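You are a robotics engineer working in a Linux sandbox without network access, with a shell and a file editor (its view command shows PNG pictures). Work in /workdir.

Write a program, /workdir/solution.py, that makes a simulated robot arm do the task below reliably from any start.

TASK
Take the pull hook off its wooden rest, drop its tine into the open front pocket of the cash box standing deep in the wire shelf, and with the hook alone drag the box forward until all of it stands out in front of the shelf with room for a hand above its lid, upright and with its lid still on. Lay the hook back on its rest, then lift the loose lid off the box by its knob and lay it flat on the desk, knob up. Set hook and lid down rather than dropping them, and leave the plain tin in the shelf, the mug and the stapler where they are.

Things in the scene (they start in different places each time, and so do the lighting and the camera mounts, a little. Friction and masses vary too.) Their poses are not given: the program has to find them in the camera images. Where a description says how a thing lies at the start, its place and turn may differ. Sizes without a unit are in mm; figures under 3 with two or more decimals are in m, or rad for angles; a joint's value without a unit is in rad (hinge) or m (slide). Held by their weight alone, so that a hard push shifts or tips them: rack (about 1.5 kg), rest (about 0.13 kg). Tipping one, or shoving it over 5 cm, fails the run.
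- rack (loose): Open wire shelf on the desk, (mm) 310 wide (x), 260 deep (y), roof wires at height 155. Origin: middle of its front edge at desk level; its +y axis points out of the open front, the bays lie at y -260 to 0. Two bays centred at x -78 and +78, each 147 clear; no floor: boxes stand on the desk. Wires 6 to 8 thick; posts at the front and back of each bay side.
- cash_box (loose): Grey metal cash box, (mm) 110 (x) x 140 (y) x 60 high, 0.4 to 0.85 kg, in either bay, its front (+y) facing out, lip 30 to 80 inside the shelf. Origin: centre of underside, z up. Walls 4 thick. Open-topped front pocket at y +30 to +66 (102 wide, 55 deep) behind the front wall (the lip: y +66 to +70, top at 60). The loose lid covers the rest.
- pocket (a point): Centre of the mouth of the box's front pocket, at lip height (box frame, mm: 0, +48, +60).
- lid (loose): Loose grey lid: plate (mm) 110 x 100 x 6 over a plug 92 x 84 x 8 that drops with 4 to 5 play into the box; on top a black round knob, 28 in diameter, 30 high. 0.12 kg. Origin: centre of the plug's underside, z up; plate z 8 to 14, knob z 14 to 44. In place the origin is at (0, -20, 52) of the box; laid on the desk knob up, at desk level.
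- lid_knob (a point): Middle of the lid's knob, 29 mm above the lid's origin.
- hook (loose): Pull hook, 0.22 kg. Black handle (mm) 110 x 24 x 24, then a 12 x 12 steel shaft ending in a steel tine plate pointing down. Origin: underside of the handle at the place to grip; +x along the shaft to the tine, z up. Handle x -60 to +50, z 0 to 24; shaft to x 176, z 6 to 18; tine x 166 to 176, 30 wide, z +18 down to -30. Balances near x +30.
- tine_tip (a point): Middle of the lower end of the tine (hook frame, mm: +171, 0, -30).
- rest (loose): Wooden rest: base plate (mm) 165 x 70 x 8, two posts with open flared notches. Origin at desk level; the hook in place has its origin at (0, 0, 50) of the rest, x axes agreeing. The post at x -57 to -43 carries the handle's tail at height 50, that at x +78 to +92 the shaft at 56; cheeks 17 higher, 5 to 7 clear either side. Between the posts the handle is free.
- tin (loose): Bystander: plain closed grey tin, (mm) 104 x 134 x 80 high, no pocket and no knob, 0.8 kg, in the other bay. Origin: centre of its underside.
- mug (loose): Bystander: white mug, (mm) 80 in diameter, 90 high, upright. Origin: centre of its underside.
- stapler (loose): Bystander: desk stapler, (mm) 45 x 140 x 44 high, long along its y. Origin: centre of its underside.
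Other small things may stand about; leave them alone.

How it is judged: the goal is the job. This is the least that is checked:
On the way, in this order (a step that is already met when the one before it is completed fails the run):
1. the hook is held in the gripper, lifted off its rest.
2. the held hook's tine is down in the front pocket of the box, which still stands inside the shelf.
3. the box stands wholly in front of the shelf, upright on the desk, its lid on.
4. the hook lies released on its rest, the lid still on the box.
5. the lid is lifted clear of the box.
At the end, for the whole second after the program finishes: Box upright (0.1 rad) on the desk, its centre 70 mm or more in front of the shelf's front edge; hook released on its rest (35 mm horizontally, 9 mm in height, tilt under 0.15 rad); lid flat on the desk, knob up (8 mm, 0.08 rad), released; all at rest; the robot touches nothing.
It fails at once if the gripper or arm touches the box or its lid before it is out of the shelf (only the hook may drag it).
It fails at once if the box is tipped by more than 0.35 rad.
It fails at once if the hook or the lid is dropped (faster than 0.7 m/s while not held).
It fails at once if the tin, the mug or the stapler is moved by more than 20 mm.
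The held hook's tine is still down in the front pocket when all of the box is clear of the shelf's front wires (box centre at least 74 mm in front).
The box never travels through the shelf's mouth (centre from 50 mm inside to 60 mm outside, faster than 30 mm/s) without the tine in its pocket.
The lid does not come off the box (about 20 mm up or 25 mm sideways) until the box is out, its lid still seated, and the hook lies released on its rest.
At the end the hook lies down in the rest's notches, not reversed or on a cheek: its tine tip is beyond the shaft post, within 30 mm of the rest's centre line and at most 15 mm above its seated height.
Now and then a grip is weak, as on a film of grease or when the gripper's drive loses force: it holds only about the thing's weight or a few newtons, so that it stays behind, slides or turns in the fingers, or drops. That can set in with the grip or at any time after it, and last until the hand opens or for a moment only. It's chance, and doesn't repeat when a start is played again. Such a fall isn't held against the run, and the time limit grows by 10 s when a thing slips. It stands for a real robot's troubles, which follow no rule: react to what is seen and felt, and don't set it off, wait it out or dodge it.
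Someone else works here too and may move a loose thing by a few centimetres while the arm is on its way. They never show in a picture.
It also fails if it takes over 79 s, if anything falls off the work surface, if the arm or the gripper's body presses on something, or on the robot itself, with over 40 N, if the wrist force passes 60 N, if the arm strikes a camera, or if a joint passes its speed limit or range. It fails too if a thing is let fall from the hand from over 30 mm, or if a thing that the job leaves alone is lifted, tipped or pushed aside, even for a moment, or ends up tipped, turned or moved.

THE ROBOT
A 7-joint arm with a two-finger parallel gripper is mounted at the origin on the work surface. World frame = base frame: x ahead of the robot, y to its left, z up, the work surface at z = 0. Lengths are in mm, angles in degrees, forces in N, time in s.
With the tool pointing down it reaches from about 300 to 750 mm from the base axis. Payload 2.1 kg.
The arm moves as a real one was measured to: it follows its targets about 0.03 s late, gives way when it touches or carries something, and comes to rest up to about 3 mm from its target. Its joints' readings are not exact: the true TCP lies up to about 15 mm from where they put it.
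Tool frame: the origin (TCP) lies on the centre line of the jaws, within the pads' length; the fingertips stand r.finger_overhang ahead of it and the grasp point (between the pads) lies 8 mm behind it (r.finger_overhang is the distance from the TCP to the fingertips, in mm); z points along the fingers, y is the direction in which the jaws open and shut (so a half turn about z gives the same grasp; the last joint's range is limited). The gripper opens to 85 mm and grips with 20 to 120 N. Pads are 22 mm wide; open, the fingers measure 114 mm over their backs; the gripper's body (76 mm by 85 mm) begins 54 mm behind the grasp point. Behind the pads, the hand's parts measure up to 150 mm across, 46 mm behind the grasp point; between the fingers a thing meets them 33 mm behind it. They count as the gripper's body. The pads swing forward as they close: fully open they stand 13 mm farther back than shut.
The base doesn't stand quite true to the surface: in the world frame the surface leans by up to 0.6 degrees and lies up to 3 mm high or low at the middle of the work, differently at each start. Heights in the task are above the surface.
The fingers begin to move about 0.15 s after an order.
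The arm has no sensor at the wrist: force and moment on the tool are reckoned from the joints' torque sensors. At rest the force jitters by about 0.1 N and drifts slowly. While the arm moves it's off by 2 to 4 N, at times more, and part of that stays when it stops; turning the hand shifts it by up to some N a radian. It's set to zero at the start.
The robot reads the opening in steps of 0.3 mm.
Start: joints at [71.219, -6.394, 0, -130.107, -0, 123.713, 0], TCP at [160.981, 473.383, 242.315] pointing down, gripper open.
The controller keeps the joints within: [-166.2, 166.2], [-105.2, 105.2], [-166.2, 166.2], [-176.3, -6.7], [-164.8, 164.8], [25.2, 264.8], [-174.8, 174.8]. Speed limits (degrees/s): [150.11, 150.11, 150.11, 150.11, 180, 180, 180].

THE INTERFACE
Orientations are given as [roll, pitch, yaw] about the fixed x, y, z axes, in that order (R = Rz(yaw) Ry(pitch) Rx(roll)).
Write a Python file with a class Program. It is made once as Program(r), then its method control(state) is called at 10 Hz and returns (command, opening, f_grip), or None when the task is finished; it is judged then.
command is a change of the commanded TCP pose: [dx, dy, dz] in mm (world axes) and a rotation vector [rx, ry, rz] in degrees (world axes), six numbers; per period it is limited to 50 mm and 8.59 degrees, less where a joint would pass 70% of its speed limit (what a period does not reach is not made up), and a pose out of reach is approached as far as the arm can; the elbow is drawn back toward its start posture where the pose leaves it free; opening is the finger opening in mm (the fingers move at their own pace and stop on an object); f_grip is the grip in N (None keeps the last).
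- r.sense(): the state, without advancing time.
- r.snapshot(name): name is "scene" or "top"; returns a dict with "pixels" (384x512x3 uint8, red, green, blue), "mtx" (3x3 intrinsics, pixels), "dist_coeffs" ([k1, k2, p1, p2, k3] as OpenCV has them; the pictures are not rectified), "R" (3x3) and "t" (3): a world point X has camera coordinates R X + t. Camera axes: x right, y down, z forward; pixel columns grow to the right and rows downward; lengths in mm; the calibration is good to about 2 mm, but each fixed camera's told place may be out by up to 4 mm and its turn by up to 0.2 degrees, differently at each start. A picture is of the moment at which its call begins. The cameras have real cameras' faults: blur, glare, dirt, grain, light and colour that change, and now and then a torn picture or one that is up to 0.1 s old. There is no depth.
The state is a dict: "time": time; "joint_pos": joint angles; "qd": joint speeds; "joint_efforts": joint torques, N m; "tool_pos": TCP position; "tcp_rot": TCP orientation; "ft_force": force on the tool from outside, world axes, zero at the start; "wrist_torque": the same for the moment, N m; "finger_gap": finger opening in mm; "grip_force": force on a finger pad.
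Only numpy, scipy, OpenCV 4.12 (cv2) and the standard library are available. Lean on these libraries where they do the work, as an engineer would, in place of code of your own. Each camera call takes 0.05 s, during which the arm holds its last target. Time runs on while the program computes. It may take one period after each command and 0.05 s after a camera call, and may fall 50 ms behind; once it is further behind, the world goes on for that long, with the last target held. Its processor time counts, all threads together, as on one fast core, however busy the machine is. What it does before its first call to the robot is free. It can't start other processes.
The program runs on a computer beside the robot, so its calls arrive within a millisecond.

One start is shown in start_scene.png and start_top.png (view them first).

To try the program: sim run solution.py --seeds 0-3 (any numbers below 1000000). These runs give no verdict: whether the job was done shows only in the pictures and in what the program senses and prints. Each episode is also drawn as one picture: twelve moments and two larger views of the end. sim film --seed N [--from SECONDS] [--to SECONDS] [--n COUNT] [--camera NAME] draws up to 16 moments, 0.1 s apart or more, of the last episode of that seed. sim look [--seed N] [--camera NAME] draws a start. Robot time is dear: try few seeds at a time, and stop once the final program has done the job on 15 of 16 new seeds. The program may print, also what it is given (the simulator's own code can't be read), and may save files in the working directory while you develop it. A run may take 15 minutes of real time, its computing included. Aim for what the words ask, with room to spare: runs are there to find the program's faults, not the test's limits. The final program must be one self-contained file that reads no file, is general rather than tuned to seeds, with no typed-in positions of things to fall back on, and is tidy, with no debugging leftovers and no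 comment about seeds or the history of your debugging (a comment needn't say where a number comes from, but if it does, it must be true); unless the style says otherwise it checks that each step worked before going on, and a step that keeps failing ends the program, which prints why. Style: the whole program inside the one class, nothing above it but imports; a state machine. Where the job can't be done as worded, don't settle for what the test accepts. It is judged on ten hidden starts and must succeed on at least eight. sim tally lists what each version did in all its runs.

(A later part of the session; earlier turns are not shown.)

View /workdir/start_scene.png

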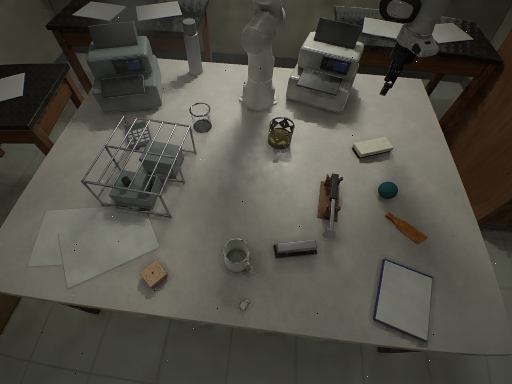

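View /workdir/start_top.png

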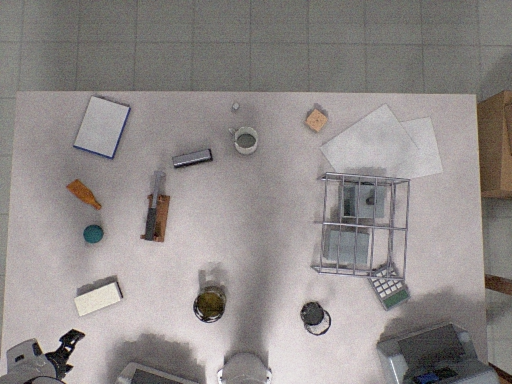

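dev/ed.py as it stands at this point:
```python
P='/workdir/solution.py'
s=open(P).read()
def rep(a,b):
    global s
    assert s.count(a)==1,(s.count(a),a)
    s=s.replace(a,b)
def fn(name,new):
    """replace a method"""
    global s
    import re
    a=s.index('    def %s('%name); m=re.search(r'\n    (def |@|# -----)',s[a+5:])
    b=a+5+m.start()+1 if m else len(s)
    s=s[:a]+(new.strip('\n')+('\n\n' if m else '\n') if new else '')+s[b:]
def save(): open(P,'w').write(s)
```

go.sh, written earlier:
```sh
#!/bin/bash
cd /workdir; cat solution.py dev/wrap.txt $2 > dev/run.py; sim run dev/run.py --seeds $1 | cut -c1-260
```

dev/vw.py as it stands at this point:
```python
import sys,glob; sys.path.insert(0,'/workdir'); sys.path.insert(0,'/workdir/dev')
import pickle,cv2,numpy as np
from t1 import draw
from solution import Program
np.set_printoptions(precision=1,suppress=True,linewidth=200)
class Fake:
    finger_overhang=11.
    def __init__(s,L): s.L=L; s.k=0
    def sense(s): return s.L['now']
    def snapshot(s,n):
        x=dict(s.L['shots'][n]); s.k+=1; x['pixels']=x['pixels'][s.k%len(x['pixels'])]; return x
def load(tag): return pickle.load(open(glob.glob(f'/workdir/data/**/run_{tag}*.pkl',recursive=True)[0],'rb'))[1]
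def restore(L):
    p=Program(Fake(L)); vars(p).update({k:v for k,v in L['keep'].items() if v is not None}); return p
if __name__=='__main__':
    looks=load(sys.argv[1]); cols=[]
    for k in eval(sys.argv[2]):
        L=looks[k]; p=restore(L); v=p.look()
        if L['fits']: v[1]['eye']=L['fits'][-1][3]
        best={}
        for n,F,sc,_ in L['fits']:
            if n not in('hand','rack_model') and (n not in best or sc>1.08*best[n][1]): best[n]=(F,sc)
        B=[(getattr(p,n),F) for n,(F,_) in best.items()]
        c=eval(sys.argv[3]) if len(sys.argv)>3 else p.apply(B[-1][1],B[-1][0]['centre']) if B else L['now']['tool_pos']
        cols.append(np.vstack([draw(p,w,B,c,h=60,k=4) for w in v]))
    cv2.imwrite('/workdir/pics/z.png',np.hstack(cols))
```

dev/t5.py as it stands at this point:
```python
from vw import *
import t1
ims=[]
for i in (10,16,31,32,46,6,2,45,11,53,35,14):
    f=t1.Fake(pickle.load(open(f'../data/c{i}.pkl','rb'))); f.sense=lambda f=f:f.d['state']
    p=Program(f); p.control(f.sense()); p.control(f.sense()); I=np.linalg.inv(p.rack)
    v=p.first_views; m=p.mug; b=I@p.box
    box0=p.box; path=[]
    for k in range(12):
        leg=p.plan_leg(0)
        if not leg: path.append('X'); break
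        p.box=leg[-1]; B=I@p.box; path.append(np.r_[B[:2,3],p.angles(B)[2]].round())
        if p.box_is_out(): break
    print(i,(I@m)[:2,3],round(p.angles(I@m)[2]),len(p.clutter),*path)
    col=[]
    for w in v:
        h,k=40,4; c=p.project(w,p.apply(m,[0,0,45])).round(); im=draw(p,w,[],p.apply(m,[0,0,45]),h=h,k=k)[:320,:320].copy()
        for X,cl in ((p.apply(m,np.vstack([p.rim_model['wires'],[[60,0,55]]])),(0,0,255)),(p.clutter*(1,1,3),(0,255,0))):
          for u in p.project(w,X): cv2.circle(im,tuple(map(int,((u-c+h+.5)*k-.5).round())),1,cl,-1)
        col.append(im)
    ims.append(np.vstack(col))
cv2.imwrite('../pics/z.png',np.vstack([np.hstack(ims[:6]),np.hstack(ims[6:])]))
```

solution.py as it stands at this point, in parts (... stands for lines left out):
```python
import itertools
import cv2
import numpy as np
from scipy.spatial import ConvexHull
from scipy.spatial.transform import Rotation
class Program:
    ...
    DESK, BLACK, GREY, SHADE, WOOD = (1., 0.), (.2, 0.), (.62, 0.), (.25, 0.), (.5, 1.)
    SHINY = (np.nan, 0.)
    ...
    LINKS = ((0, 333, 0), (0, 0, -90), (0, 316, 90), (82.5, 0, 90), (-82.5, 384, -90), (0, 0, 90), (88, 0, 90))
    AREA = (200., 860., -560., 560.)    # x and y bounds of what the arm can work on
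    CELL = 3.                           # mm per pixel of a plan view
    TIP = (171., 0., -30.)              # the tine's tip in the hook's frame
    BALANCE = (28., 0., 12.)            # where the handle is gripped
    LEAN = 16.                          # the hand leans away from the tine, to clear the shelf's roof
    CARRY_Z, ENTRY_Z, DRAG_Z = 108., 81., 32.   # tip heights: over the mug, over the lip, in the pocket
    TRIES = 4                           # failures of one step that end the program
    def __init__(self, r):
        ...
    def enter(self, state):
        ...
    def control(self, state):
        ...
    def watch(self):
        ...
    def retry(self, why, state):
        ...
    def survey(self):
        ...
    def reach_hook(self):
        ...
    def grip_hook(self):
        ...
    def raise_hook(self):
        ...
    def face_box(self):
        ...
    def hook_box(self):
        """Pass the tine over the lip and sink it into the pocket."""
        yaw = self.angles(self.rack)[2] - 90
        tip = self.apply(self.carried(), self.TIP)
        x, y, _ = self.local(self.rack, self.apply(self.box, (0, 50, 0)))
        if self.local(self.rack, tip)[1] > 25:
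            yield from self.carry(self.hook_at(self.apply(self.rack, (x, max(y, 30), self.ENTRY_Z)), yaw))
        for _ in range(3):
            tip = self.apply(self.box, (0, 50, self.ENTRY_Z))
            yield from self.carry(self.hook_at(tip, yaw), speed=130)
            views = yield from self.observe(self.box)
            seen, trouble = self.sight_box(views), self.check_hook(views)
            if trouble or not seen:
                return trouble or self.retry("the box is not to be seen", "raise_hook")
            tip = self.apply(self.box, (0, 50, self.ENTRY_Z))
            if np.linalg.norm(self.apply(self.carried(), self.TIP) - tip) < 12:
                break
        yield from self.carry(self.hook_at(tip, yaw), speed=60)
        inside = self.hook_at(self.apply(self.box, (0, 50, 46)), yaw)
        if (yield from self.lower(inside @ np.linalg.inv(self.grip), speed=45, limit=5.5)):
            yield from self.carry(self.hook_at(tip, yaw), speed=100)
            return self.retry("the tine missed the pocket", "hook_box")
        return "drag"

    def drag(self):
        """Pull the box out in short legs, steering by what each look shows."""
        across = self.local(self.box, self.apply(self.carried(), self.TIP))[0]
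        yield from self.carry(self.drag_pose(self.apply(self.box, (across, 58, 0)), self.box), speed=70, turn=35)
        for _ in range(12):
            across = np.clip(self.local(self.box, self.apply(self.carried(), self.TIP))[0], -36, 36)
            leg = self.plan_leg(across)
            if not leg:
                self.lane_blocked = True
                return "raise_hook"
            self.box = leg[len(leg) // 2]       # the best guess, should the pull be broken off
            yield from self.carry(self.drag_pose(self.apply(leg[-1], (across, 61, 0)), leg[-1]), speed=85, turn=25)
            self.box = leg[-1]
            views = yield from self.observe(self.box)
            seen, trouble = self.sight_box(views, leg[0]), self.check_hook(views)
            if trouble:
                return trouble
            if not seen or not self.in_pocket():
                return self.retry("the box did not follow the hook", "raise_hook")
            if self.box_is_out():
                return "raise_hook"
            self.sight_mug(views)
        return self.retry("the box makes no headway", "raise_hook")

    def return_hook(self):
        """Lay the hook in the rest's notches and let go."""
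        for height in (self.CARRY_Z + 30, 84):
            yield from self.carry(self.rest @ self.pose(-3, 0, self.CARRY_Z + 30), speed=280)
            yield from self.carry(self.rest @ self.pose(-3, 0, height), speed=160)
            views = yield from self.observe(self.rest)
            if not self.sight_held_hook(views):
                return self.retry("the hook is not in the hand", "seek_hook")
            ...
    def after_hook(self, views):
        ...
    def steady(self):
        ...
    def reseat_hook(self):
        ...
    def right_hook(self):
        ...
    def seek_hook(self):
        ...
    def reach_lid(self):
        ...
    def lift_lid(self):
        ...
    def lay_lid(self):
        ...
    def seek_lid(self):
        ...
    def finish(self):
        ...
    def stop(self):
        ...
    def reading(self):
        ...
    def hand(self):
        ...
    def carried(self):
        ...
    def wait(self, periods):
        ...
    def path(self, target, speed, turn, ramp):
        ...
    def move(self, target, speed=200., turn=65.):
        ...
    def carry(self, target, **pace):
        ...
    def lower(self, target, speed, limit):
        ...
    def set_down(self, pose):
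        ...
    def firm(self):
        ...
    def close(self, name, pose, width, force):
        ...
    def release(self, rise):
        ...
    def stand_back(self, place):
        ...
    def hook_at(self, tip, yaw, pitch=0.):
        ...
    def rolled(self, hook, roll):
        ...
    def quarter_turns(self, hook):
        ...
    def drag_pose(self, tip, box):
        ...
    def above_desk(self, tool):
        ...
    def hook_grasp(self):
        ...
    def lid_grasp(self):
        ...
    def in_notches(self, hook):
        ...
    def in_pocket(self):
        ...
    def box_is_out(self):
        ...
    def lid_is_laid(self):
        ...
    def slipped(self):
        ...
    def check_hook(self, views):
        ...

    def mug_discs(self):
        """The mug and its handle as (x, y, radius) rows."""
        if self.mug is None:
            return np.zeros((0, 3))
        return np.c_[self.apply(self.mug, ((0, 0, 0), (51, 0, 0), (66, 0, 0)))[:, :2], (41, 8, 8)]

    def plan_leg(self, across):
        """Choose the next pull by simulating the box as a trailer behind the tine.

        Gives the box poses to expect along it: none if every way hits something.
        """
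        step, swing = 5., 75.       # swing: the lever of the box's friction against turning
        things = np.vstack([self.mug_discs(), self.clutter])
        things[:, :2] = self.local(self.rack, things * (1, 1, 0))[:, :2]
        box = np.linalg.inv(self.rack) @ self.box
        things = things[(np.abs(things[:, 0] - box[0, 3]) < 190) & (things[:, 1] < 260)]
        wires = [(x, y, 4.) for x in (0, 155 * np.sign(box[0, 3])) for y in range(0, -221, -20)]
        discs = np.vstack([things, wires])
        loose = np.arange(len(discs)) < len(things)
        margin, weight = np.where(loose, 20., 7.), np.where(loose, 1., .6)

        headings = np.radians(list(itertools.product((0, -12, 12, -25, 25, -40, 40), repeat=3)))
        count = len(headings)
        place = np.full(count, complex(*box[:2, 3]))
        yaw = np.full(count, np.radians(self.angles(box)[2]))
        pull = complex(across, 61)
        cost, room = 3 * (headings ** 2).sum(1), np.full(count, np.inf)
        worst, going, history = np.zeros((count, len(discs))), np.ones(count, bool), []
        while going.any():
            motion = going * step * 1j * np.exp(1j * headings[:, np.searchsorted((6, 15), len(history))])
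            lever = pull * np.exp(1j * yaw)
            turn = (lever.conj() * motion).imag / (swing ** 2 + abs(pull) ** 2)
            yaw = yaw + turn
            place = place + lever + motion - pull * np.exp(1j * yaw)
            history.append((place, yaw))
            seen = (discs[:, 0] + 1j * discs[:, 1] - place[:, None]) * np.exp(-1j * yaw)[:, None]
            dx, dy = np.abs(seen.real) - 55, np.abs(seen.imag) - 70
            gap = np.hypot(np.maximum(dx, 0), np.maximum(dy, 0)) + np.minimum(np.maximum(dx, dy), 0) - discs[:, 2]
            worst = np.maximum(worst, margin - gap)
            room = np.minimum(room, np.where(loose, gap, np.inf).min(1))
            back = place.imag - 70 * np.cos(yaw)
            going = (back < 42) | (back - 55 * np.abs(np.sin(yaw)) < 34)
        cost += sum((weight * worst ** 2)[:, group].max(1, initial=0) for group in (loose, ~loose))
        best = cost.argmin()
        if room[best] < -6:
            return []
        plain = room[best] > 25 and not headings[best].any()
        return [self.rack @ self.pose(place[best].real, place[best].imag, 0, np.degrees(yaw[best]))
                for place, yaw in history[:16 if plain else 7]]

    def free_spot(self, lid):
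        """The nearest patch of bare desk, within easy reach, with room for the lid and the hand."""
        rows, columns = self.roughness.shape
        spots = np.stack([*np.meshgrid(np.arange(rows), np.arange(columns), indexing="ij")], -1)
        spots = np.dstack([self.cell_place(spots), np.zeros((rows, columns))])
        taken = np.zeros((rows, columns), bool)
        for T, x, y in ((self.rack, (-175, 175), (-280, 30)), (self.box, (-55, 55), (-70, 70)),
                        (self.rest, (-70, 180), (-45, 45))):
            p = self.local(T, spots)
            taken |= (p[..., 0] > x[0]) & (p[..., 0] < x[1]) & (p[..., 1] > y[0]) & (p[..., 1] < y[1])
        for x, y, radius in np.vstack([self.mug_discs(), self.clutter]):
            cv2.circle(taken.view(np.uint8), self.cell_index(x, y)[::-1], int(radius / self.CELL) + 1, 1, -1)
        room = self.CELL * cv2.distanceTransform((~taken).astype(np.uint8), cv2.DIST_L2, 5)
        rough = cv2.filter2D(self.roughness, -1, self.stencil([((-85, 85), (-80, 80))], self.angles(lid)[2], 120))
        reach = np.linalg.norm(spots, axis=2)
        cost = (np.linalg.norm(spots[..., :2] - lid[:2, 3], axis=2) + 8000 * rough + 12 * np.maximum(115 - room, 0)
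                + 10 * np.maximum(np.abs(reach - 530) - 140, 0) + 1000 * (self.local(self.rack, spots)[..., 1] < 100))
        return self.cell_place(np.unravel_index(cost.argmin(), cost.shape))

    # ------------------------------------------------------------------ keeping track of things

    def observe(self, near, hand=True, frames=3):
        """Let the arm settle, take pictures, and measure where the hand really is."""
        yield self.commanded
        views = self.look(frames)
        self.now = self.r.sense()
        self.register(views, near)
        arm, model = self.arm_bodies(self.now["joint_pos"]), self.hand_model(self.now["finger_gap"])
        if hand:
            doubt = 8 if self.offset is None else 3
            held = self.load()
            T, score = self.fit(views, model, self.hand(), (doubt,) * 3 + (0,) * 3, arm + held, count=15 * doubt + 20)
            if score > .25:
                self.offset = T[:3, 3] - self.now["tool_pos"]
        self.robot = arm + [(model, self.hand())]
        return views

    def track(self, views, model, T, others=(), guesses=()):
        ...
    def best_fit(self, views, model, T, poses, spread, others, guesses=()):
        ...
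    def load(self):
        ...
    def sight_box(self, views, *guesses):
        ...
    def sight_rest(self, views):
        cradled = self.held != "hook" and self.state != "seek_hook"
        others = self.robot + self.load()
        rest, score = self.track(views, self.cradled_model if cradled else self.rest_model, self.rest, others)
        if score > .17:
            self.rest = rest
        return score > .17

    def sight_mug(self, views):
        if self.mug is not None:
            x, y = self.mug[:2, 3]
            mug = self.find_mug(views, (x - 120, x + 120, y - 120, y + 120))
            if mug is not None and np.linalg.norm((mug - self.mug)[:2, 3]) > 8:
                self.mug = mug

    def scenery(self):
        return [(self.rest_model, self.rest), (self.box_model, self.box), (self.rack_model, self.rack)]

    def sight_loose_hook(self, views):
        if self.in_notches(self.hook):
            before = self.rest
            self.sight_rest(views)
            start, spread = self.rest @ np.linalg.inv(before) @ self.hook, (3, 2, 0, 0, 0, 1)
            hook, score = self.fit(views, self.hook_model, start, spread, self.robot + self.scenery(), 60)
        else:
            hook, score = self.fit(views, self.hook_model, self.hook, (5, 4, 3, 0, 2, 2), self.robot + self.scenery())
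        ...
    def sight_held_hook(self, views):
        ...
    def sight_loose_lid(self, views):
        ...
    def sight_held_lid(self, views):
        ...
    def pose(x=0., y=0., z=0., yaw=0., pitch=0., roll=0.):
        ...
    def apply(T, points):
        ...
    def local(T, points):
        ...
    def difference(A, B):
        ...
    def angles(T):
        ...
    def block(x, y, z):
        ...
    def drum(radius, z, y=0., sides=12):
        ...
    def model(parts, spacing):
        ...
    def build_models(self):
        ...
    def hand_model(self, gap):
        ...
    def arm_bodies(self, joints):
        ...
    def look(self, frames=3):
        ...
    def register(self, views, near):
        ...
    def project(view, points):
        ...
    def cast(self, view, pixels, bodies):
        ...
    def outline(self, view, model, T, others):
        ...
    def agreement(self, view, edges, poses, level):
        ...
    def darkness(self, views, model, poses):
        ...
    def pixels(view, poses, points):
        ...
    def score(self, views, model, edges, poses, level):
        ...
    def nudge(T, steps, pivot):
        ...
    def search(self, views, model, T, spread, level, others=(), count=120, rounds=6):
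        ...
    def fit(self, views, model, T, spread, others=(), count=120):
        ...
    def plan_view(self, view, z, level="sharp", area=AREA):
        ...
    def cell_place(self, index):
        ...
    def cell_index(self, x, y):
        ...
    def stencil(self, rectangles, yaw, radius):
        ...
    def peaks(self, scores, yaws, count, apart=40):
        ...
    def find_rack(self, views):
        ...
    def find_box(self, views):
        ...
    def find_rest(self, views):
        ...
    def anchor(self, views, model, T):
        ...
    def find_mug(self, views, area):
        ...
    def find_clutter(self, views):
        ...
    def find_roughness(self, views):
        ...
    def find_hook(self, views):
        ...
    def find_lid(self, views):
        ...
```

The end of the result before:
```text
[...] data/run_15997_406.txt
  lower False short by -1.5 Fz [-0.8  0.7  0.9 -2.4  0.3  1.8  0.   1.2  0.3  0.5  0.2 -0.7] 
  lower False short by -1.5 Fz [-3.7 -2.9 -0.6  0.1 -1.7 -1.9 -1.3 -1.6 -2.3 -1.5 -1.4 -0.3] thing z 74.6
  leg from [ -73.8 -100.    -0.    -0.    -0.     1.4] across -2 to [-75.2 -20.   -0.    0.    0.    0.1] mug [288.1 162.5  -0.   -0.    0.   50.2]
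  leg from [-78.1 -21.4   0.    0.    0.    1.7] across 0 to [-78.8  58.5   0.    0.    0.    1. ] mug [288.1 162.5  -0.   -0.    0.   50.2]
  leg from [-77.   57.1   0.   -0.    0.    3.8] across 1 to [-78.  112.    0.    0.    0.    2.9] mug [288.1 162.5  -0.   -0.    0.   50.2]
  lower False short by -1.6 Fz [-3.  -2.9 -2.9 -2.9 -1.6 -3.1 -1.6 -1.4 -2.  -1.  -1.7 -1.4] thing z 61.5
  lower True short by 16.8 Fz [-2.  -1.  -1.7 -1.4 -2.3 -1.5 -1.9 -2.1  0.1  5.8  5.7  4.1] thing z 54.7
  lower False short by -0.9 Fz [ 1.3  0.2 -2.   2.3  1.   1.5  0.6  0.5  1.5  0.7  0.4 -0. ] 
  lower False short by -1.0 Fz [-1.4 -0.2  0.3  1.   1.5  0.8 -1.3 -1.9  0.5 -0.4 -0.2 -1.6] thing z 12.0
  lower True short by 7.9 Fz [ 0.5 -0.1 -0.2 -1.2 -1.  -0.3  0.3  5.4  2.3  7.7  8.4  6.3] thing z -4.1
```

```bash
cd /workdir; mv data/run_* data/old; echo "# a" > dev/v.txt; dev/go.sh 52,27 dev/v.txt; sim tally | tail -2; for f in data/run_*.txt; do echo $f; grep -E "leg|!!!" $f | cut -c1-170; done
```

```text
seed 52: stopped at 45.43 s: the program stopped with an error, or used up its computing time (45.43 s, 2.83 s of it while the program computed)
  peaks (forces smoothed over 0.04 s; joint_speed as a share of its limit): {'wrist_N': 6.64, 'joint_speed': 0.46}
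  printed:
    Traceback (most recent call last):
      File "/workdir/dev/run.py", line 1243, in control
        pickle.dump((s.log,s.looks),open('/workdir/data/run_%s.pkl'%tag,'wb'))
        ~~~~~~~~~~~^^^^^^^^^^^^^^^^^^^^^^^^^^^^^^^^^^^^^^^^^^^^^^^^^^^^^^^^^^^
    OSError: [Errno 27] File too large
    Done: the box is out, the hook is on its rest and the lid lies on the desk
seed 27: ran (31.7 s, 2.3 s of it while the program computed)
  peaks (forces smoothed over 0.04 s; joint_speed as a share of its limit): {'wrist_N': 4.65, 'joint_speed': 0.35}
  printed:
    Stopping: the box cannot pass what stands before the shelf without pushing it
    log 788_377 t=29.9 min grip 98
seed 27 drawn, picture: /workdir/pics/film_73_27.png
seed 52 drawn, picture: /workdir/pics/film_73_52.png
2 run
version 7, dev/run.py: 2 runs, on seeds 27,52; peak wrist force 7 N, highest fall 0 mm, largest shift of a thing to be left alone 11 mm
The program as it stands hasn't run.
data/run_788_377.txt
  leg from [  74.1 -101.1   -0.    -0.    -0.    -1.9] across -1 to [ 83.7 -69.1   0.    0.    0.   -6.8] mug [147.5 125.6  -0.    0.    0.  162.4]
  leg from [ 83.3 -67.9   0.    0.    0.   -5.6] across -0 to [ 84.5 -33.    0.    0.    0.   -4.4] mug [147.5 125.6  -0.    0.    0.  162.4]
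  leg from [ 86.7 -32.5   0.   -0.    0.   -1.5] across 0 to [77.7 -0.7  0.   0.   0.   3.9] mug [186.  134.1  -0.    0.    0.  154.4]
  leg from [79.  -2.6 -0.   0.  -0.   3.3] across -1 to [68.6 29.7  0.   0.   0.   7.5] mug [186.  134.1  -0.    0.    0.  154.4]
  leg from [69.6 27.1 -0.   0.  -0.   9.3] across -1 to [53.3 55.3  0.   0.   0.  15.3] mug [147.8 125.7  -0.    0.    0.  162.4]
  leg from [59.1 55.3 -0.   0.   0.  16.3] across -6 to [] mug [147.8 125.7  -0.    0.    0.  162.4]
data/run_789_400.txt
  leg from [  73.4 -100.7   -0.     0.     0.    -2.3] across -0 to [ 78.5 -66.4   0.    0.    0.   -4.4] mug [154.9  76.2   0.   -0.   -0.  118.7]
  leg from [ 74.9 -62.1   0.    0.    0.   -5.2] across -2 to [ 61.3 -35.2   0.    0.    0.    3.2] mug [154.9  76.2   0.   -0.   -0.  118.7]
  leg from [ 72.3 -28.8   0.   -0.    0.    2.2] across -15 to [54.9 -0.3  0.   0.   0.   7.1] mug [154.9  76.2   0.   -0.   -0.  118.7]
  leg from [61.3  4.4 -0.  -0.  -0.   4.7] across -25 to [55.5 36.7  0.   0.   0.  -0.9] mug [154.9  76.2   0.   -0.   -0.  118.7]
  leg from [60.4 38.8  0.  -0.   0.   4.3] across -25 to [45.2 70.3  0.   0.   0.   4. ] mug [154.9  76.2   0.   -0.   -0.  118.7]
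  leg from [53.9 71.5  0.   0.  -0.   6.6] across -30 to [32.8 99.2  0.   0.   0.   8.1] mug [154.9  76.2   0.   -0.   -0.  118.7]
  leg from [37.  99.8  0.   0.  -0.   8. ] across -34 to [ 38.9 113.5   0.    0.    0.    1.5] mug [154.9  76.2   0.   -0.   -0.  118.7]
```

```bash
cd /workdir; mv data/run_* data/old; cd dev; cat > e2.py <<'E'
from ed import *
fn('drag','''
    def drag(self):
        """Pull the box out in short legs, steering by what each look shows."""
        for number in range(14):
            across = np.clip(self.local(self.box, self.apply(self.carried(), self.TIP))[0], -33, 33)
            leg = self.plan_leg(across)
            if not leg:
                self.lane_blocked = True
                return "raise_hook"
            (first, start), (last, end) = leg[0], leg[-1]
            if number == 0 or abs(start - across) > 3:
                yield from self.carry(self.drag_pose(self.box, across, 56), speed=70, turn=35)
                yield from self.carry(self.drag_pose(self.box, start, 56), speed=100)
            self.box = leg[len(leg) // 2][0]    # the best guess, should the pull be broken off
            yield from self.carry(self.drag_pose(last, end, 61), speed=85, turn=25)
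            self.box = last
            views = yield from self.observe(self.box)
            seen, trouble = self.sight_box(views, first), self.check_hook(views)
            if trouble:
                return trouble
            if not seen or not self.in_pocket():
                return self.retry("the box did not follow the hook", "raise_hook")
            if self.box_is_out():
                return "raise_hook"
            self.sight_mug(views)
        return self.retry("the box makes no headway", "raise_hook")
''')
fn('drag_pose','''
    def drag_pose(self, box, x, y, z=DRAG_Z):
        """The hook with its tip at a place in a box, its handle raised as far as the roof allows."""
        tip = self.apply(box, (x, y, z))
        freedom = np.interp(self.local(self.rack, tip)[1], (-100, -70), (0, 1))
        yaw = self.angles(self.rack)[2] - 90 + freedom * self.angles(np.linalg.inv(self.rack) @ box)[2]
        return self.hook_at(tip, yaw, 6 + 12 * freedom)
''')
rep("inside = self.hook_at(self.apply(self.box, (0, 50, 46)), yaw)","inside = self.drag_pose(self.box, 0, 51, 46)")
fn('plan_leg','''
    def plan_leg(self, across):
        """Choose the next pull: straight if there is room, else the best that a random search finds.

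        Gives the box pose and the tine's place across the pocket for each step along it,
        or nothing if the box cannot go on without touching a loose thing.
        """
        box = np.linalg.inv(self.rack) @ self.box
        mug = len(self.mug_discs())
        things = np.vstack([self.mug_discs(), self.clutter])
        things[:, :2] = self.local(self.rack, things * (1, 1, 0))[:, :2]
        near = (np.abs(things[:, 0] - box[0, 3]) < 160) & (things[:, 1] < 240) | (np.arange(len(things)) < mug)
        things = things[near]
        wires = np.array([(x, y, 4.) for x in (0, 155 * np.sign(box[0, 3])) for y in range(0, -221, -25)])
        best, doubt = np.tile((across, 0.), (6, 1)), np.tile((18., 22.), (6, 1))
        for attempt in range(7):
            plans = best + doubt * self.rng.standard_normal((200 if attempt else 1, 6, 2))
            plans[0] = best
            plans = np.clip(plans, (-33, -50), (33, 50))
            place, yaw, tine = self.simulate_pulls(box, plans)
            room = np.minimum(self.gaps(things, place, yaw, 55, 70),
                              self.gaps(things[:mug], place + (tine + 130j) * np.exp(1j * yaw), yaw, 12, 70))
            play = self.gaps(wires, place, yaw, 55, 70).min(0)
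            if attempt == 0 and room.min() > 18 and play[0] > 0:
                break
            changes = np.abs(np.diff(plans[..., 0], prepend=across)).sum(1)
            cost = (np.maximum(20 - room.min(0), 0) ** 2 + 2 * np.maximum(6 - play, 0) ** 2
                    + .08 * changes + .001 * (plans[..., 1] ** 2).sum(1))
            order = cost.argsort()[:20]
            place, yaw, tine, room = (series[:, order] for series in (place, yaw, tine, room))
            if attempt:
                best, doubt = plans[order[0]], .7 * plans[order].std(0) + .3 * doubt
        count = 6 if attempt else 16
        if room[:count, 0].min() < 0:
            return []
        return [(self.rack @ self.pose(p.real, p.imag, 0, np.degrees(a)), t)
                for p, a, t in zip(place[:count, 0], yaw[:count, 0], tine[:count, 0])]

    def simulate_pulls(self, box, plans):
        """Slide the box, in the shelf's frame, behind a tine that sticks or slips on the pocket's wall.

        A plan has one (place across the pocket, heading) row per six steps of 5 mm. Gives, per step and
        plan, the box's centre as a complex number, its yaw in radians and the tine's place.
        """
        swing, friction = 75., .22      # the lever of the desk's friction; the tine's friction on the wall
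        place = np.full(len(plans), complex(*box[:2, 3]))
        yaw = np.full(len(plans), np.radians(self.angles(box)[2]))
        going, history = np.ones(len(plans), bool), []
        while going.any() and len(history) < 80:
            leg = min(len(history) // 6, plans.shape[1] - 1)
            if len(history) == 6 * leg:
                tine = plans[:, leg, 0]
            lever = tine + 61j
            motion = 5j * going * np.exp(1j * (np.radians(plans[:, leg, 1]) - yaw))
            stuck = motion - 1j * lever * (lever.conj() * motion).imag / (swing ** 2 + np.abs(lever) ** 2)
            slant = stuck.real / np.maximum(stuck.imag, 1e-6)
            cornered = (np.abs(tine) > 35) & (slant * tine > 0)
            pull = np.where(cornered, slant, np.clip(slant, -friction, friction)) + 1j
            turn = (lever.conj() * pull).imag / swing ** 2
            size = np.maximum(motion.imag, 0) / np.maximum(1 + turn * tine, .3)
            place = place + size * pull * np.exp(1j * yaw)
            yaw = yaw + size * turn
            tine = np.clip(tine + motion.real - size * (pull.real - 61 * turn), -36, 36)
            history.append((place, yaw, tine))
            back = place.imag - 70 * np.cos(yaw)
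            going = (back < 44) | (back - 55 * np.abs(np.sin(yaw)) < 34)
        return map(np.array, zip(*history))

    @staticmethod
    def gaps(discs, place, yaw, half_width, half_length):
        """The least distance of any (x, y, radius) disc from each of many rectangles."""
        seen = (discs[:, 0] + 1j * discs[:, 1] - place[..., None]) * np.exp(-1j * yaw)[..., None]
        dx, dy = np.abs(seen.real) - half_width, np.abs(seen.imag) - half_length
        outside = np.sqrt(np.maximum(dx, 0) ** 2 + np.maximum(dy, 0) ** 2)
        return (outside + np.minimum(np.maximum(dx, dy), 0) - discs[:, 2]).min(-1, initial=999.)
''')
fn('sight_mug','''
    def sight_mug(self, views):
        """Follow the mug, should it have been moved, unless the arm hides it."""
        if self.mug is None:
            return
        around = self.apply(self.mug, self.drum(50, (90,)))
        if any((self.cast(view, self.project(view, around), self.robot)[1] >= 0).any() for view in views):
            return
        x, y = self.mug[:2, 3]
        mug = self.find_mug(views, (x - 120, x + 120, y - 120, y + 120))
        if mug is not None and np.linalg.norm((mug - self.mug)[:2, 3]) > 8:
            self.mug = mug
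''')
save()
w=open('wrap.txt').read()
w=w.replace("x and s.f(I@x[-1])","x and (s.f(I@x[-1][0]),round(x[0][1]),round(x[-1][1]))")
w=w.replace("pickle.dump((s.log,s.looks),","pickle.dump((s.log,[dict(L,shots={n:dict(x,pixels=[cv2.imencode('.png',np.maximum(np.minimum(x['pixels'][0],x['pixels'][-1]),np.minimum(np.maximum(x['pixels'][0],x['pixels'][-1]),x['pixels'][len(x['pixels'])//2])))[1]]) for n,x in L['shots'].items()}) for L in s.looks]),")
w=w.replace("if o is None or st['time']>78.5 and len(s.log)%10==0:","if o is None or st['time']>88:\n            o=None")
open('wrap.txt','w').write(w)
v=open('vw.py').read()
v=v.replace("%len(x['pixels'])]; return x","%len(x['pixels'])]\n        if x['pixels'].ndim<3: x['pixels']=cv2.imdecode(x['pixels'],1)\n        return x")
open('vw.py','w').write(v)
t=open('t5.py').read()
t=t.replace("leg=p.plan_leg(0)","t0=time.process_time(); leg=p.plan_leg(a); tt=max(tt,time.process_time()-t0)").replace("path=[]","path=[]; a=0; tt=0; import time").replace("p.box=leg[-1]; B","p.box,a=leg[-1]; B").replace("p.angles(B)[2]].round()","p.angles(B)[2],leg[0][1],p.gaps(np.c_[p.local(p.rack,p.mug_discs()*(1,1,0))[:,:2],p.mug_discs()[:,2]],np.array(complex(*B[:2,3])),np.radians(np.array(p.angles(B)[2])),55,70)].round()").replace("len(p.clutter),","'%.2f'%tt,")
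open('t5.py','w').write(t)
E
python3 e2.py; python3 t5.py
```

```text
10 [128.7  84.6] 69 0.19 [ 74. -72.   6.  11.  41.] [ 67. -47.  13.  18.  16.] [ 63. -22.  19.  33.   2.] [55.  5. 24. 24.  3.] [45. 29. 32. 32.  4.] [30. 55. 31. -1.  4.] [15. 80. 31.  1.  4.] [ -3. 105.  33.   0.   7.] [-22. 125.  28. -31.  28.]
16 [154.7  76.3] 119 0.19 [ 72. -75.  -1.   4.  46.] [ 67. -48.   4.   9.  22.] [ 65. -22.  11.  28.  11.] [64.  5. 17. 33. 11.] [57. 29. 24. 33. 13.] [44. 56. 25.  2. 13.] [30. 83. 26.  1. 13.] [ 17. 109.  26.   0.  17.] [  9. 122.  25. -16.  26.]
31 [146.4 125.9] 163 0.19 [ 68. -78.   5.  19.  92.] [ 63. -49.   9.   7.  64.] [ 61. -20.  10.  11.  39.] [58.  9. 13. 17. 21.] [50. 35. 20. 23. 19.] [39. 54. 29. 33. 20.] [29. 79. 35. 33. 20.] [ 11. 103.  35.  -2.  21.] [ -1. 126.  28. -21.  21.]
32 [179.   94.9] 158 0.19 [ 77. -81.   6.  22.  74.] [ 76. -53.  11.  25.  52.] [ 74. -25.  15.  24.  39.] [72.  5. 16. 15. 26.] [59. 28. 22. 12. 26.] [49. 56. 22.  3. 24.] [40. 84. 21. -0. 23.] [ 29. 112.  21.  -0.  23.]
46 [177.8  75.7] 37 0.19 [ 80. -97.  -0.   1.  71.] [ 80. -68.  -1.  -1.  44.] [ 75. -40.   4.   7.  26.] [ 71. -12.   8.  10.  22.] [67. 18.  9.  7. 22.] [60. 47. 12.  3. 25.] [56. 77. 11.  0. 23.] [ 54. 116.   8.   0.  21.]
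6 [118.6 162.5] 49 0.01 [-71. -38.  -0.   0. 146.] [-71.  42.  -0.   0. 102.] [-71. 117.  -0.   0.  93.]
2 [267.  178.1] 29 0.01 [ 78. -37.  -2.   0. 156.] [ 78.  43.  -1.  -0. 107.] [ 79. 118.  -1.  -0.  92.]
45 [214.1  49.9] 59 0.01 [-74. -53.   1.  -0. 195.] [-74.  27.   1.   0. 193.] [-75. 107.   0.  -0. 192.]
11 [214.8 148.8] 134 0.01 [-79. -22.  -2.  -0. 217.] [-78.  58.  -1.   0. 195.] [-78. 118.  -1.   0. 183.]
53 [273.4  58.1] 134 0.01 [ 77. -64.   3.   0. 113.] [75. 16.  2. -0. 93.] [75. 96.  1. -0. 90.] [ 74. 116.   1.  -0.  90.]
35 [230.7 124.6] 120 0.01 [ 84. -55.  -2.   0. 101.] [85. 25. -1.  0. 53.] [ 86. 105.  -1.   0.  49.]
14 [138.3 138.5] 27 0.01 [-76. -42.   1.   0. 153.] [-77.  38.   0.   0. 122.] [-77. 118.   0.   0. 119.]
```

```bash
cd /workdir; dev/go.sh 52,27; sim tally | tail -2; for f in data/run_*.txt; do echo $f; grep -E "leg|!!!|rack_m" $f | cut -c1-170; done
```

```text
seed 52: ran (56.37 s, 3.67 s of it while the program computed)
  peaks (forces smoothed over 0.04 s; joint_speed as a share of its limit): {'wrist_N': 4.41, 'joint_speed': 0.46}
  printed:
    Done: the box is out, the hook is on its rest and the lid lies on the desk
    log 12305_400 t=54.8 min grip 59
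seed 27: ran (58.49 s, 3.79 s of it while the program computed)
  peaks (forces smoothed over 0.04 s; joint_speed as a share of its limit): {'wrist_N': 9.3, 'joint_speed': 0.79}
  printed:
    Done: the box is out, the hook is on its rest and the lid lies on the desk
    log 12306_377 t=56.9 min grip 59
seed 27 drawn, picture: /workdir/pics/film_75_27.png
seed 52 drawn, picture: /workdir/pics/film_75_52.png
2 run
version 8, dev/run.py: 2 runs, on seeds 27,52; peak wrist force 9 N, highest fall 14 mm, largest shift of a thing to be left alone 0 mm
The program as it stands hasn't run.
data/run_12305_400.txt
    rack_model     0.63 [ 621.8 -111.9   -0.    -0.     0.    -6.7] d [ 0.2 -2.9  0.  -0.   0.   0.2] 
    rack_model     0.60 [ 620.8 -106.2   -0.    -0.     0.    -6.8] d [-0.9  2.8  0.   0.   0.   0.1] 
    rack_model     0.62 [ 621.9 -111.9   -0.    -0.     0.    -6.7] d [ 0.1  0.  -0.  -0.   0.  -0.1] 
  leg from [  73.2 -100.4    0.     0.     0.    -2.7] across -0 to ('[ 69.9 -71.5   0.    0.    0.    0.7]', 3, 3) mug [154.9  76.2   0.   -0.   -0.  118.7]
  leg from [ 70.4 -70.4  -0.   -0.    0.    0.2] across 1 to ('[ 68.9 -43.3   0.    0.    0.    6.1]', 21, 21) mug [154.9  76.2   0.   -0.   -0.  118.7]
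  leg from [ 71.1 -43.1  -0.   -0.    0.    6. ] across 18 to ('[ 68.  -18.7   0.    0.    0.   13.7]', 33, 33) mug [154.9  76.2   0.   -0.   -0.  118.7]
  leg from [ 74.3 -19.   -0.    0.   -0.   16.2] across 29 to ('[67.3  5.6  0.   0.   0.  23.3]', 31, 31) mug [154.9  76.2   0.   -0.   -0.  118.7]
  leg from [68.1  4.6  0.  -0.  -0.  23.8] across 31 to ('[56.2 27.4  0.   0.   0.  30.9]', 26, 26) mug [154.9  76.2   0.   -0.   -0.  118.7]
  leg from [58.6 28.6  0.   0.   0.  33.1] across 26 to ('[42.5 53.8  0.   0.   0.  31.9]', -4, -4) mug [154.9  76.2   0.   -0.   -0.  118.7]
  leg from [42.6 52.3 -0.  -0.   0.  33.2] across -1 to ('[36.  73.5 -0.   0.   0.  25.7]', -22, -18) mug [154.9  76.2   0.   -0.   -0.  118.7]
  leg from [34.9 72.6  0.  -0.   0.  24.5] across -19 to ('[19.2 97.3  0.   0.   0.  27.4]', 3, 3) mug [154.9  76.2   0.   -0.   -0.  118.7]
  leg from [20.4 97.9  0.  -0.   0.  28.2] across 3 to ('[  3.5 119.4   0.    0.    0.   22.7]', -33, -35) mug [154.9  76.2   0.   -0.   -0.  118.7]
data/run_12306_377.txt
    rack_model     0.61 [ 591.5 -174.9    0.     0.     0.    -2.4] d [ 0.6 -3.6  0.   0.   0.  -0. ] 
    rack_model     0.59 [ 590.8 -169.5   -0.    -0.     0.    -2.3] d [-0.2  1.9 -0.  -0.   0.   0.1] 
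    rack_model     0.60 [ 591.4 -174.8    0.     0.     0.    -2.4] d [-0.1  0.1  0.   0.  -0.   0. ] 
  leg from [  74.4 -101.    -0.     0.    -0.    -1.8] across -1 to ('[ 69.9 -80.1  -0.    0.    0.    0.9]', 3, -9) mug [147.4 125.6  -0.    0.    0.  162.4]
  leg from [ 69.5 -78.1  -0.   -0.    0.    1.5] across -10 to ('[ 64.6 -48.7   0.    0.    0.    2.8]', -4, -4) mug [147.4 125.6  -0.    0.    0.  162.4]
  leg from [ 66.8 -48.7  -0.    0.   -0.    4.1] across -5 to ('[ 59.6 -26.   -0.    0.    0.    6.6]', 0, -9) mug [147.4 125.6  -0.    0.    0.  162.4]
  leg from [ 62.7 -27.2  -0.   -0.   -0.    8.7] across -9 to ('[60.9  2.5 -0.   0.   0.  10.7]', 13, 13) mug [147.4 125.6  -0.    0.    0.  162.4]
  leg from [60.9  0.1  0.  -0.  -0.  11.2] across 14 to ('[55.6 27.7  0.   0.   0.  16. ]', 19, 19) mug [147.4 125.6  -0.    0.    0.  162.4]
  leg from [58.4 28.1  0.  -0.  -0.  17.9] across 18 to ('[46.5 46.7  0.   0.   0.  27. ]', 30, 29) mug [147.4 125.6  -0.    0.    0.  162.4]
  leg from [50.4 47.8  0.   0.   0.  29.1] across 27 to ('[33.9 69.2 -0.   0.   0.  35.1]', 16, 16) mug [147.4 125.6  -0.    0.    0.  162.4]
  leg from [36.4 70.3  0.   0.   0.  36.3] across 14 to ('[16.5 91.9 -0.   0.   0.  39.1]', 4, 4) mug [147.4 125.6  -0.    0.    0.  162.4]
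  leg from [18.1 91.9  0.  -0.   0.  39.9] across 3 to ('[  1.3 115.9  -0.    0.    0.   36.9]', -6, -6) mug [147.4 125.6  -0.    0.    0.  162.4]
  leg from [  1.4 114.9   0.    0.    0.   36.3] across -6 to ('[ -3.4 126.3   0.    0.    0.   34.1]', -5, -2) mug [147.4 125.6  -0.    0.    0.  162.4]
```

View /workdir/pics/film_75_27.png

```bash
cd /workdir; grep -A60 "==> return_hook" data/run_12306_377.txt | cut -c1-150; grep -E "lower" data/run_12305_400.txt; python3 - <<'E'
import pickle,numpy as np
np.set_printoptions(precision=0,suppress=True)
log,_=pickle.load(open('/workdir/data/run_12306_377.pkl','rb'))
lim=np.array([150]*4+[180]*3)
for s,st,c,h in log:
    if (abs(st['qd'])/lim).max()>.4: print(s,round(st['time'],1),st['joint_pos'],st['qd'],st['tool_pos'])
E
```

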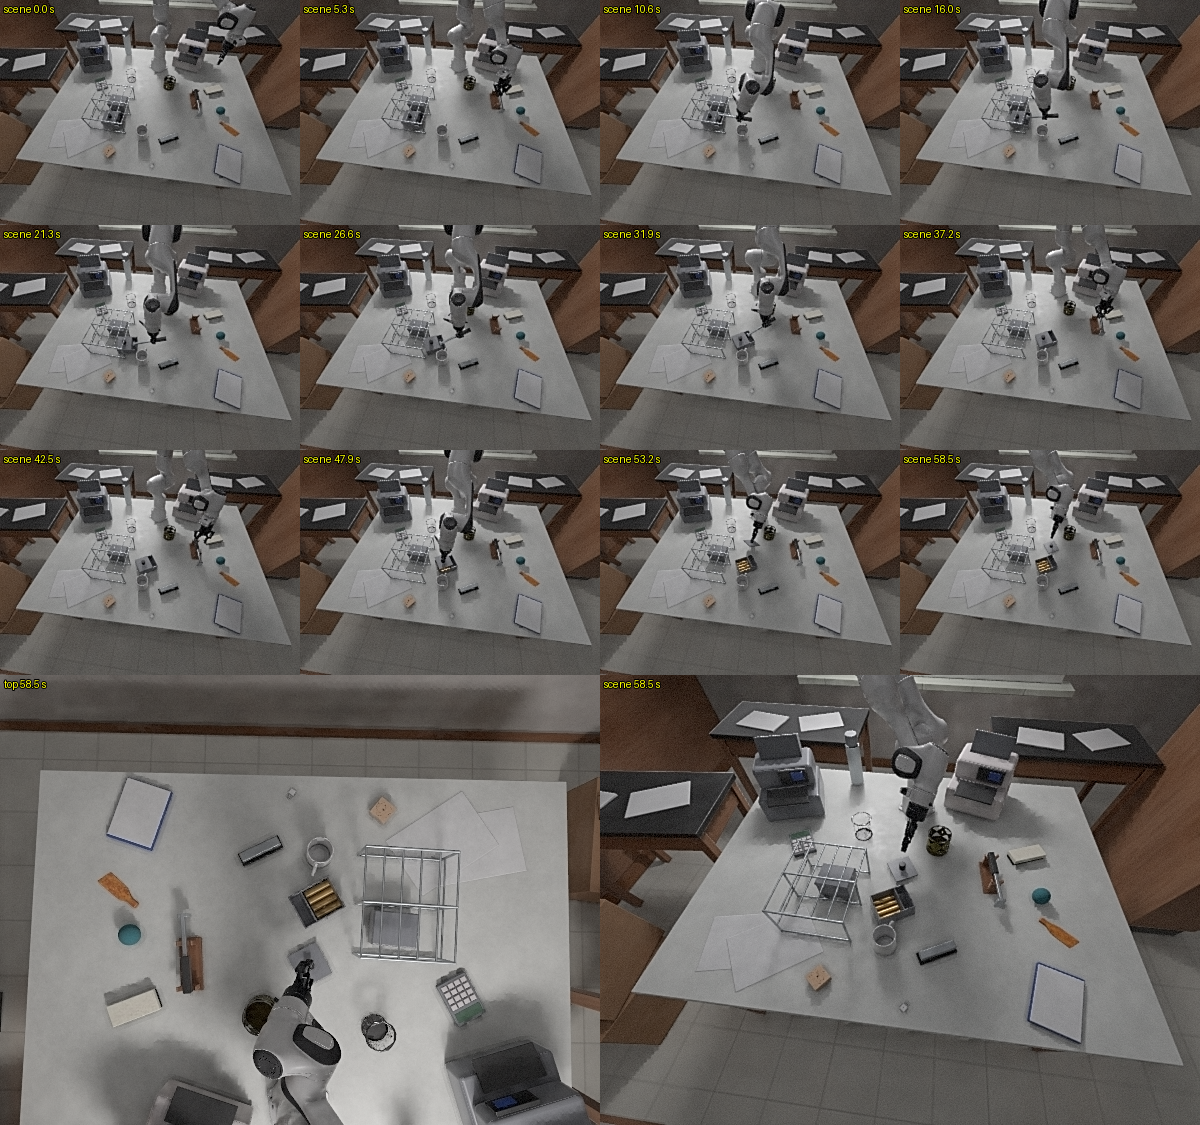

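```text
35.9 ==> return_hook
  look 16 t=37.9
    hand           0.42 [408.4 335.1 140.3 179.9 -13.3   3.1] d [ 6.4 -2.6  4.5 -0.  -0.   0. ] off [ -2.3  -4.2 -14.1]
    hook_model     0.30 [381.  335.8 141.1  -0.2   0.8   1.1] d [ 1.2  2.  -0.5 -0.1  0.8 -2.6] 
    hook_model     0.27 [381.1 333.5 134.9   0.1  -4.8   1.4] d [-1.  -0.4  4.9  0.1  3.2 -2.2] 
    rest_model     0.43 [376.3 336.9   0.    0.    0.    4.3] d [-0.5 -0.4 -0.   0.  -0.   0.5] 
  look 17 t=39.5
    hand           0.43 [403.8 335.5  88.4 179.9 -14.    6.3] d [ 3.6 -1.5  5.9 -0.   0.  -0. ] off [ 1.3 -5.7 -8.1]
    hook_model     0.23 [372.6 331.2  86.3  -0.1  -1.6   4.5] d [-3.8 -3.4 -2.5  0.1 -1.7  0.3] 
    hook_model     0.22 [365.5 331.5  65.6  -0.1 -11.8   4.3] d [-2.5 -2.4  0.4 -0.   0.1  0. ] 
    rest_model     0.39 [375.6 336.8  -0.    0.    0.    4.7] d [-0.8 -0.1 -0.   0.   0.   0.4] 
  lower False short by -1.6 Fz [-0.6 -0.5 -0.6 -0.3 -1.2 -0.7  0.5 -0.4 -0.3 -1.4 -1.9 -0.9] thing z 61.5
  lower True short by 20.6 Fz [ 0.5 -0.4 -0.3 -1.4 -1.9 -0.9  0.1 -0.9  3.8  4.6  3.8  3.8] thing z 58.5
  look 18 t=42.9
    cradled_model  0.35 [375.3 336.7   0.    0.    0.    5.2] d [-0.2 -0.2  0.   0.   0.   0.6] 
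    hook_model     0.31 [372.1 335.7  50.    0.    0.    5.9] d [-0.3 -0.7 -0.  -0.  -0.   0.6] 
    box_model      0.63 [592.6 -48.2   0.    0.   -0.   31.2] d [-0.5  0.4 -0.   0.  -0.   0.3] 
42.9 ==> reach_lid
  look 19 t=45.5
    hand           0.48 [ 600.3  -63.1  135.9 -180.    -7.9  -92.4] d [-3.1  1.5  1.7  0.  -0.   0. ] off [-1.8 -4.3 -6.5]
    box_model      0.52 [589.7 -50.4   0.    0.   -0.   27.8] d [-2.9 -2.3 -0.   0.   0.  -3.4] 
    box_model      0.50 [589.7 -50.2   0.    0.   -0.   27.1] d [-1.  -1.1  0.   0.  -0.   6. ] 
  lower False short by -1.2 Fz [ 3.5  2.3 -0.4  0.7  2.9  2.3  2.1  2.2  1.7  1.4  2.4  2.1] 
47.4 ==> lift_lid
  look 20 t=48.7
    lid_model      0.45 [613.  -61.5 103.3   0.1  -0.1  33.3] d [13.8  5.6  4.4 -0.  -0.   5.5] 
    lid_model      0.51 [582.2 -65.8  81.3  21.9  18.3  34.6] d [-1.2 -3.7 -1.8  1.5 -0.5  2.9] 
48.7 ==> lay_lid
  look 21 t=52.5
    hand           0.51 [ 392.2  -25.4  103.4 -150.9  -14.3  -94.4] d [ 0.6 -0.4  2.6 -0.  -0.  -0. ] off [-1.2 -4.7 -3.9]
    lid_model      0.43 [398.5 -28.   58.4  -0.8  -0.5  34.5] d [-2.1  4.6  6.3  0.  -0.  -0.1] 
    lid_model      0.37 [394.6 -22.8  58.1   9.2  -0.   31.7] d [-2.6  4.8  5.5 -0.2  0.4 -2.9] 
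  lower False short by -0.4 Fz [ 0.2 -1.4 -0.4 -0.5 -0.5 -1.1 -1.5 -2.2 -0.8 -0.8 -1.5 -1.2] thing z 12.6
  lower True short by 18.7 Fz [-2.2 -0.8 -0.8 -1.5 -1.2 -1.5 -0.7  0.   2.9  8.7  8.9  8.9] thing z 6.7
  look 22 t=56.8
    lid_model      0.50 [404.2 -31.9   0.   -0.    0.   30.2] d [ 8.2 -3.9  0.  -0.   0.  -4.4] 
56.8 ==> finish
56.9 ==> None
  lower False short by -1.5 Fz [-0.4 -0.9 -1.5 -0.4  0.4  0.8 -0.5 -0.8 -0.3  0.7  0.4  0.3] 
  lower False short by -1.3 Fz [-0.8 -3.6 -4.6 -2.3 -3.8 -3.2 -3.4 -3.9 -4.5 -4.1 -4.3 -4.1] thing z 126.1
  lower False short by -1.5 Fz [-1.7 -2.1 -2.8 -2.5 -1.9 -3.  -0.9 -1.  -1.8 -1.5 -0.8 -1.4] thing z 61.6
  lower True short by 13.2 Fz [-0.8 -1.4 -2.3 -1.5 -1.8 -2.2 -1.1 -0.2  1.8  3.6  3.9  2.6] thing z 51.2
  lower False short by -1.3 Fz [ 2.3  0.4 -1.9 -0.6  0.   0.2  0.4  0.4  0.7  0.6  0.3  1.4] 
  lower False short by -1.1 Fz [-1.7 -0.5 -0.1 -0.5 -1.3  0.7  0.2 -0.1  0.2  0.6 -0.9 -2.1] thing z 11.9
  lower True short by 10.8 Fz [-2.1 -1.9 -1.2 -1.4  0.3 -0.4  0.3 -0.6 -0.5  4.8  4.3  3.1] thing z -1.2
raise_hook 34.9 [  11.    7.    2. -134.   -4.  141.   75.] [ 22. -12.  -3. -17. -71.  17.  74.] [502. 111. 123.]
raise_hook 35.0 [  13.    5.    2. -136.  -12.  143.   83.] [ 21. -10.  -2. -13. -75.   7.  78.] [498. 116. 125.]
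lay_lid 49.1 [   5.    9.   -8. -129.  -13.  143.  100.] [  8. -48.  -4. -71. -36.  49.  34.] [559. -52. 143.]
lay_lid 49.2 [   6.    4.   -9. -137.  -17.  148.  104.] [  4. -47.  -3. -69. -46.  46.  42.] [535. -47. 145.]
lay_lid 49.5 [   4.   -9.   -8. -154.  -36.  159.  120.] [-21. -42.  14. -52. -74.  29.  64.] [471. -33. 150.]
lay_lid 49.6 [   2.  -13.   -6. -159.  -43.  162.  126.] [-30. -43.  23. -49. -75.  26.  66.] [450. -29. 152.]
lay_lid 50.5 [ -14.  -23.    7. -171.  -73.  171.  155.] [-44.  31.  36.  15. -79.  19.  77.] [386. -17. 139.]
lay_lid 50.5 [ -19.  -19.   11. -169.  -83.  173.  164.] [ -43.   41.   38.   26. -120.    8.  119.] [385. -17. 125.]
lay_lid 50.6 [ -17.  -15.    9. -167.  -93.  172.  173.] [ 86.  32. -88.  18. -61. -24.  50.] [386. -17. 113.]
lay_lid 50.8 [  -6.  -13.   -2. -166.  -95.  169.  175.] [ 116.   -0. -111.    2.    1.  -30.   -0.] [390. -18. 110.]
lay_lid 50.9 [   5.  -14.  -12. -166.  -95.  167.  175.] [ 93.  -7. -91.  -3.  -6. -21.   0.] [391. -16. 111.]
lay_lid 51.2 [  13.  -15.  -21. -166.  -97.  165.  175.] [ 96. -10. -98.   1. -13. -26.  -0.] [390. -17. 110.]
lay_lid 51.4 [  24.  -16.  -33. -166.  -98.  161.  175.] [ 112.  -25. -110.   -0.  -16.  -41.    0.] [393. -19. 113.]
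lay_lid 51.8 [  34.  -19.  -42. -166. -100.  158.  175.] [ 95. -26. -96.   3. -16. -42.  -2.] [394. -21. 113.]
lay_lid 51.9 [  45.  -23.  -53. -166. -102.  152.  175.] [ 111.  -44. -113.   -3.  -25.  -53.   -1.] [397. -21. 113.]
```

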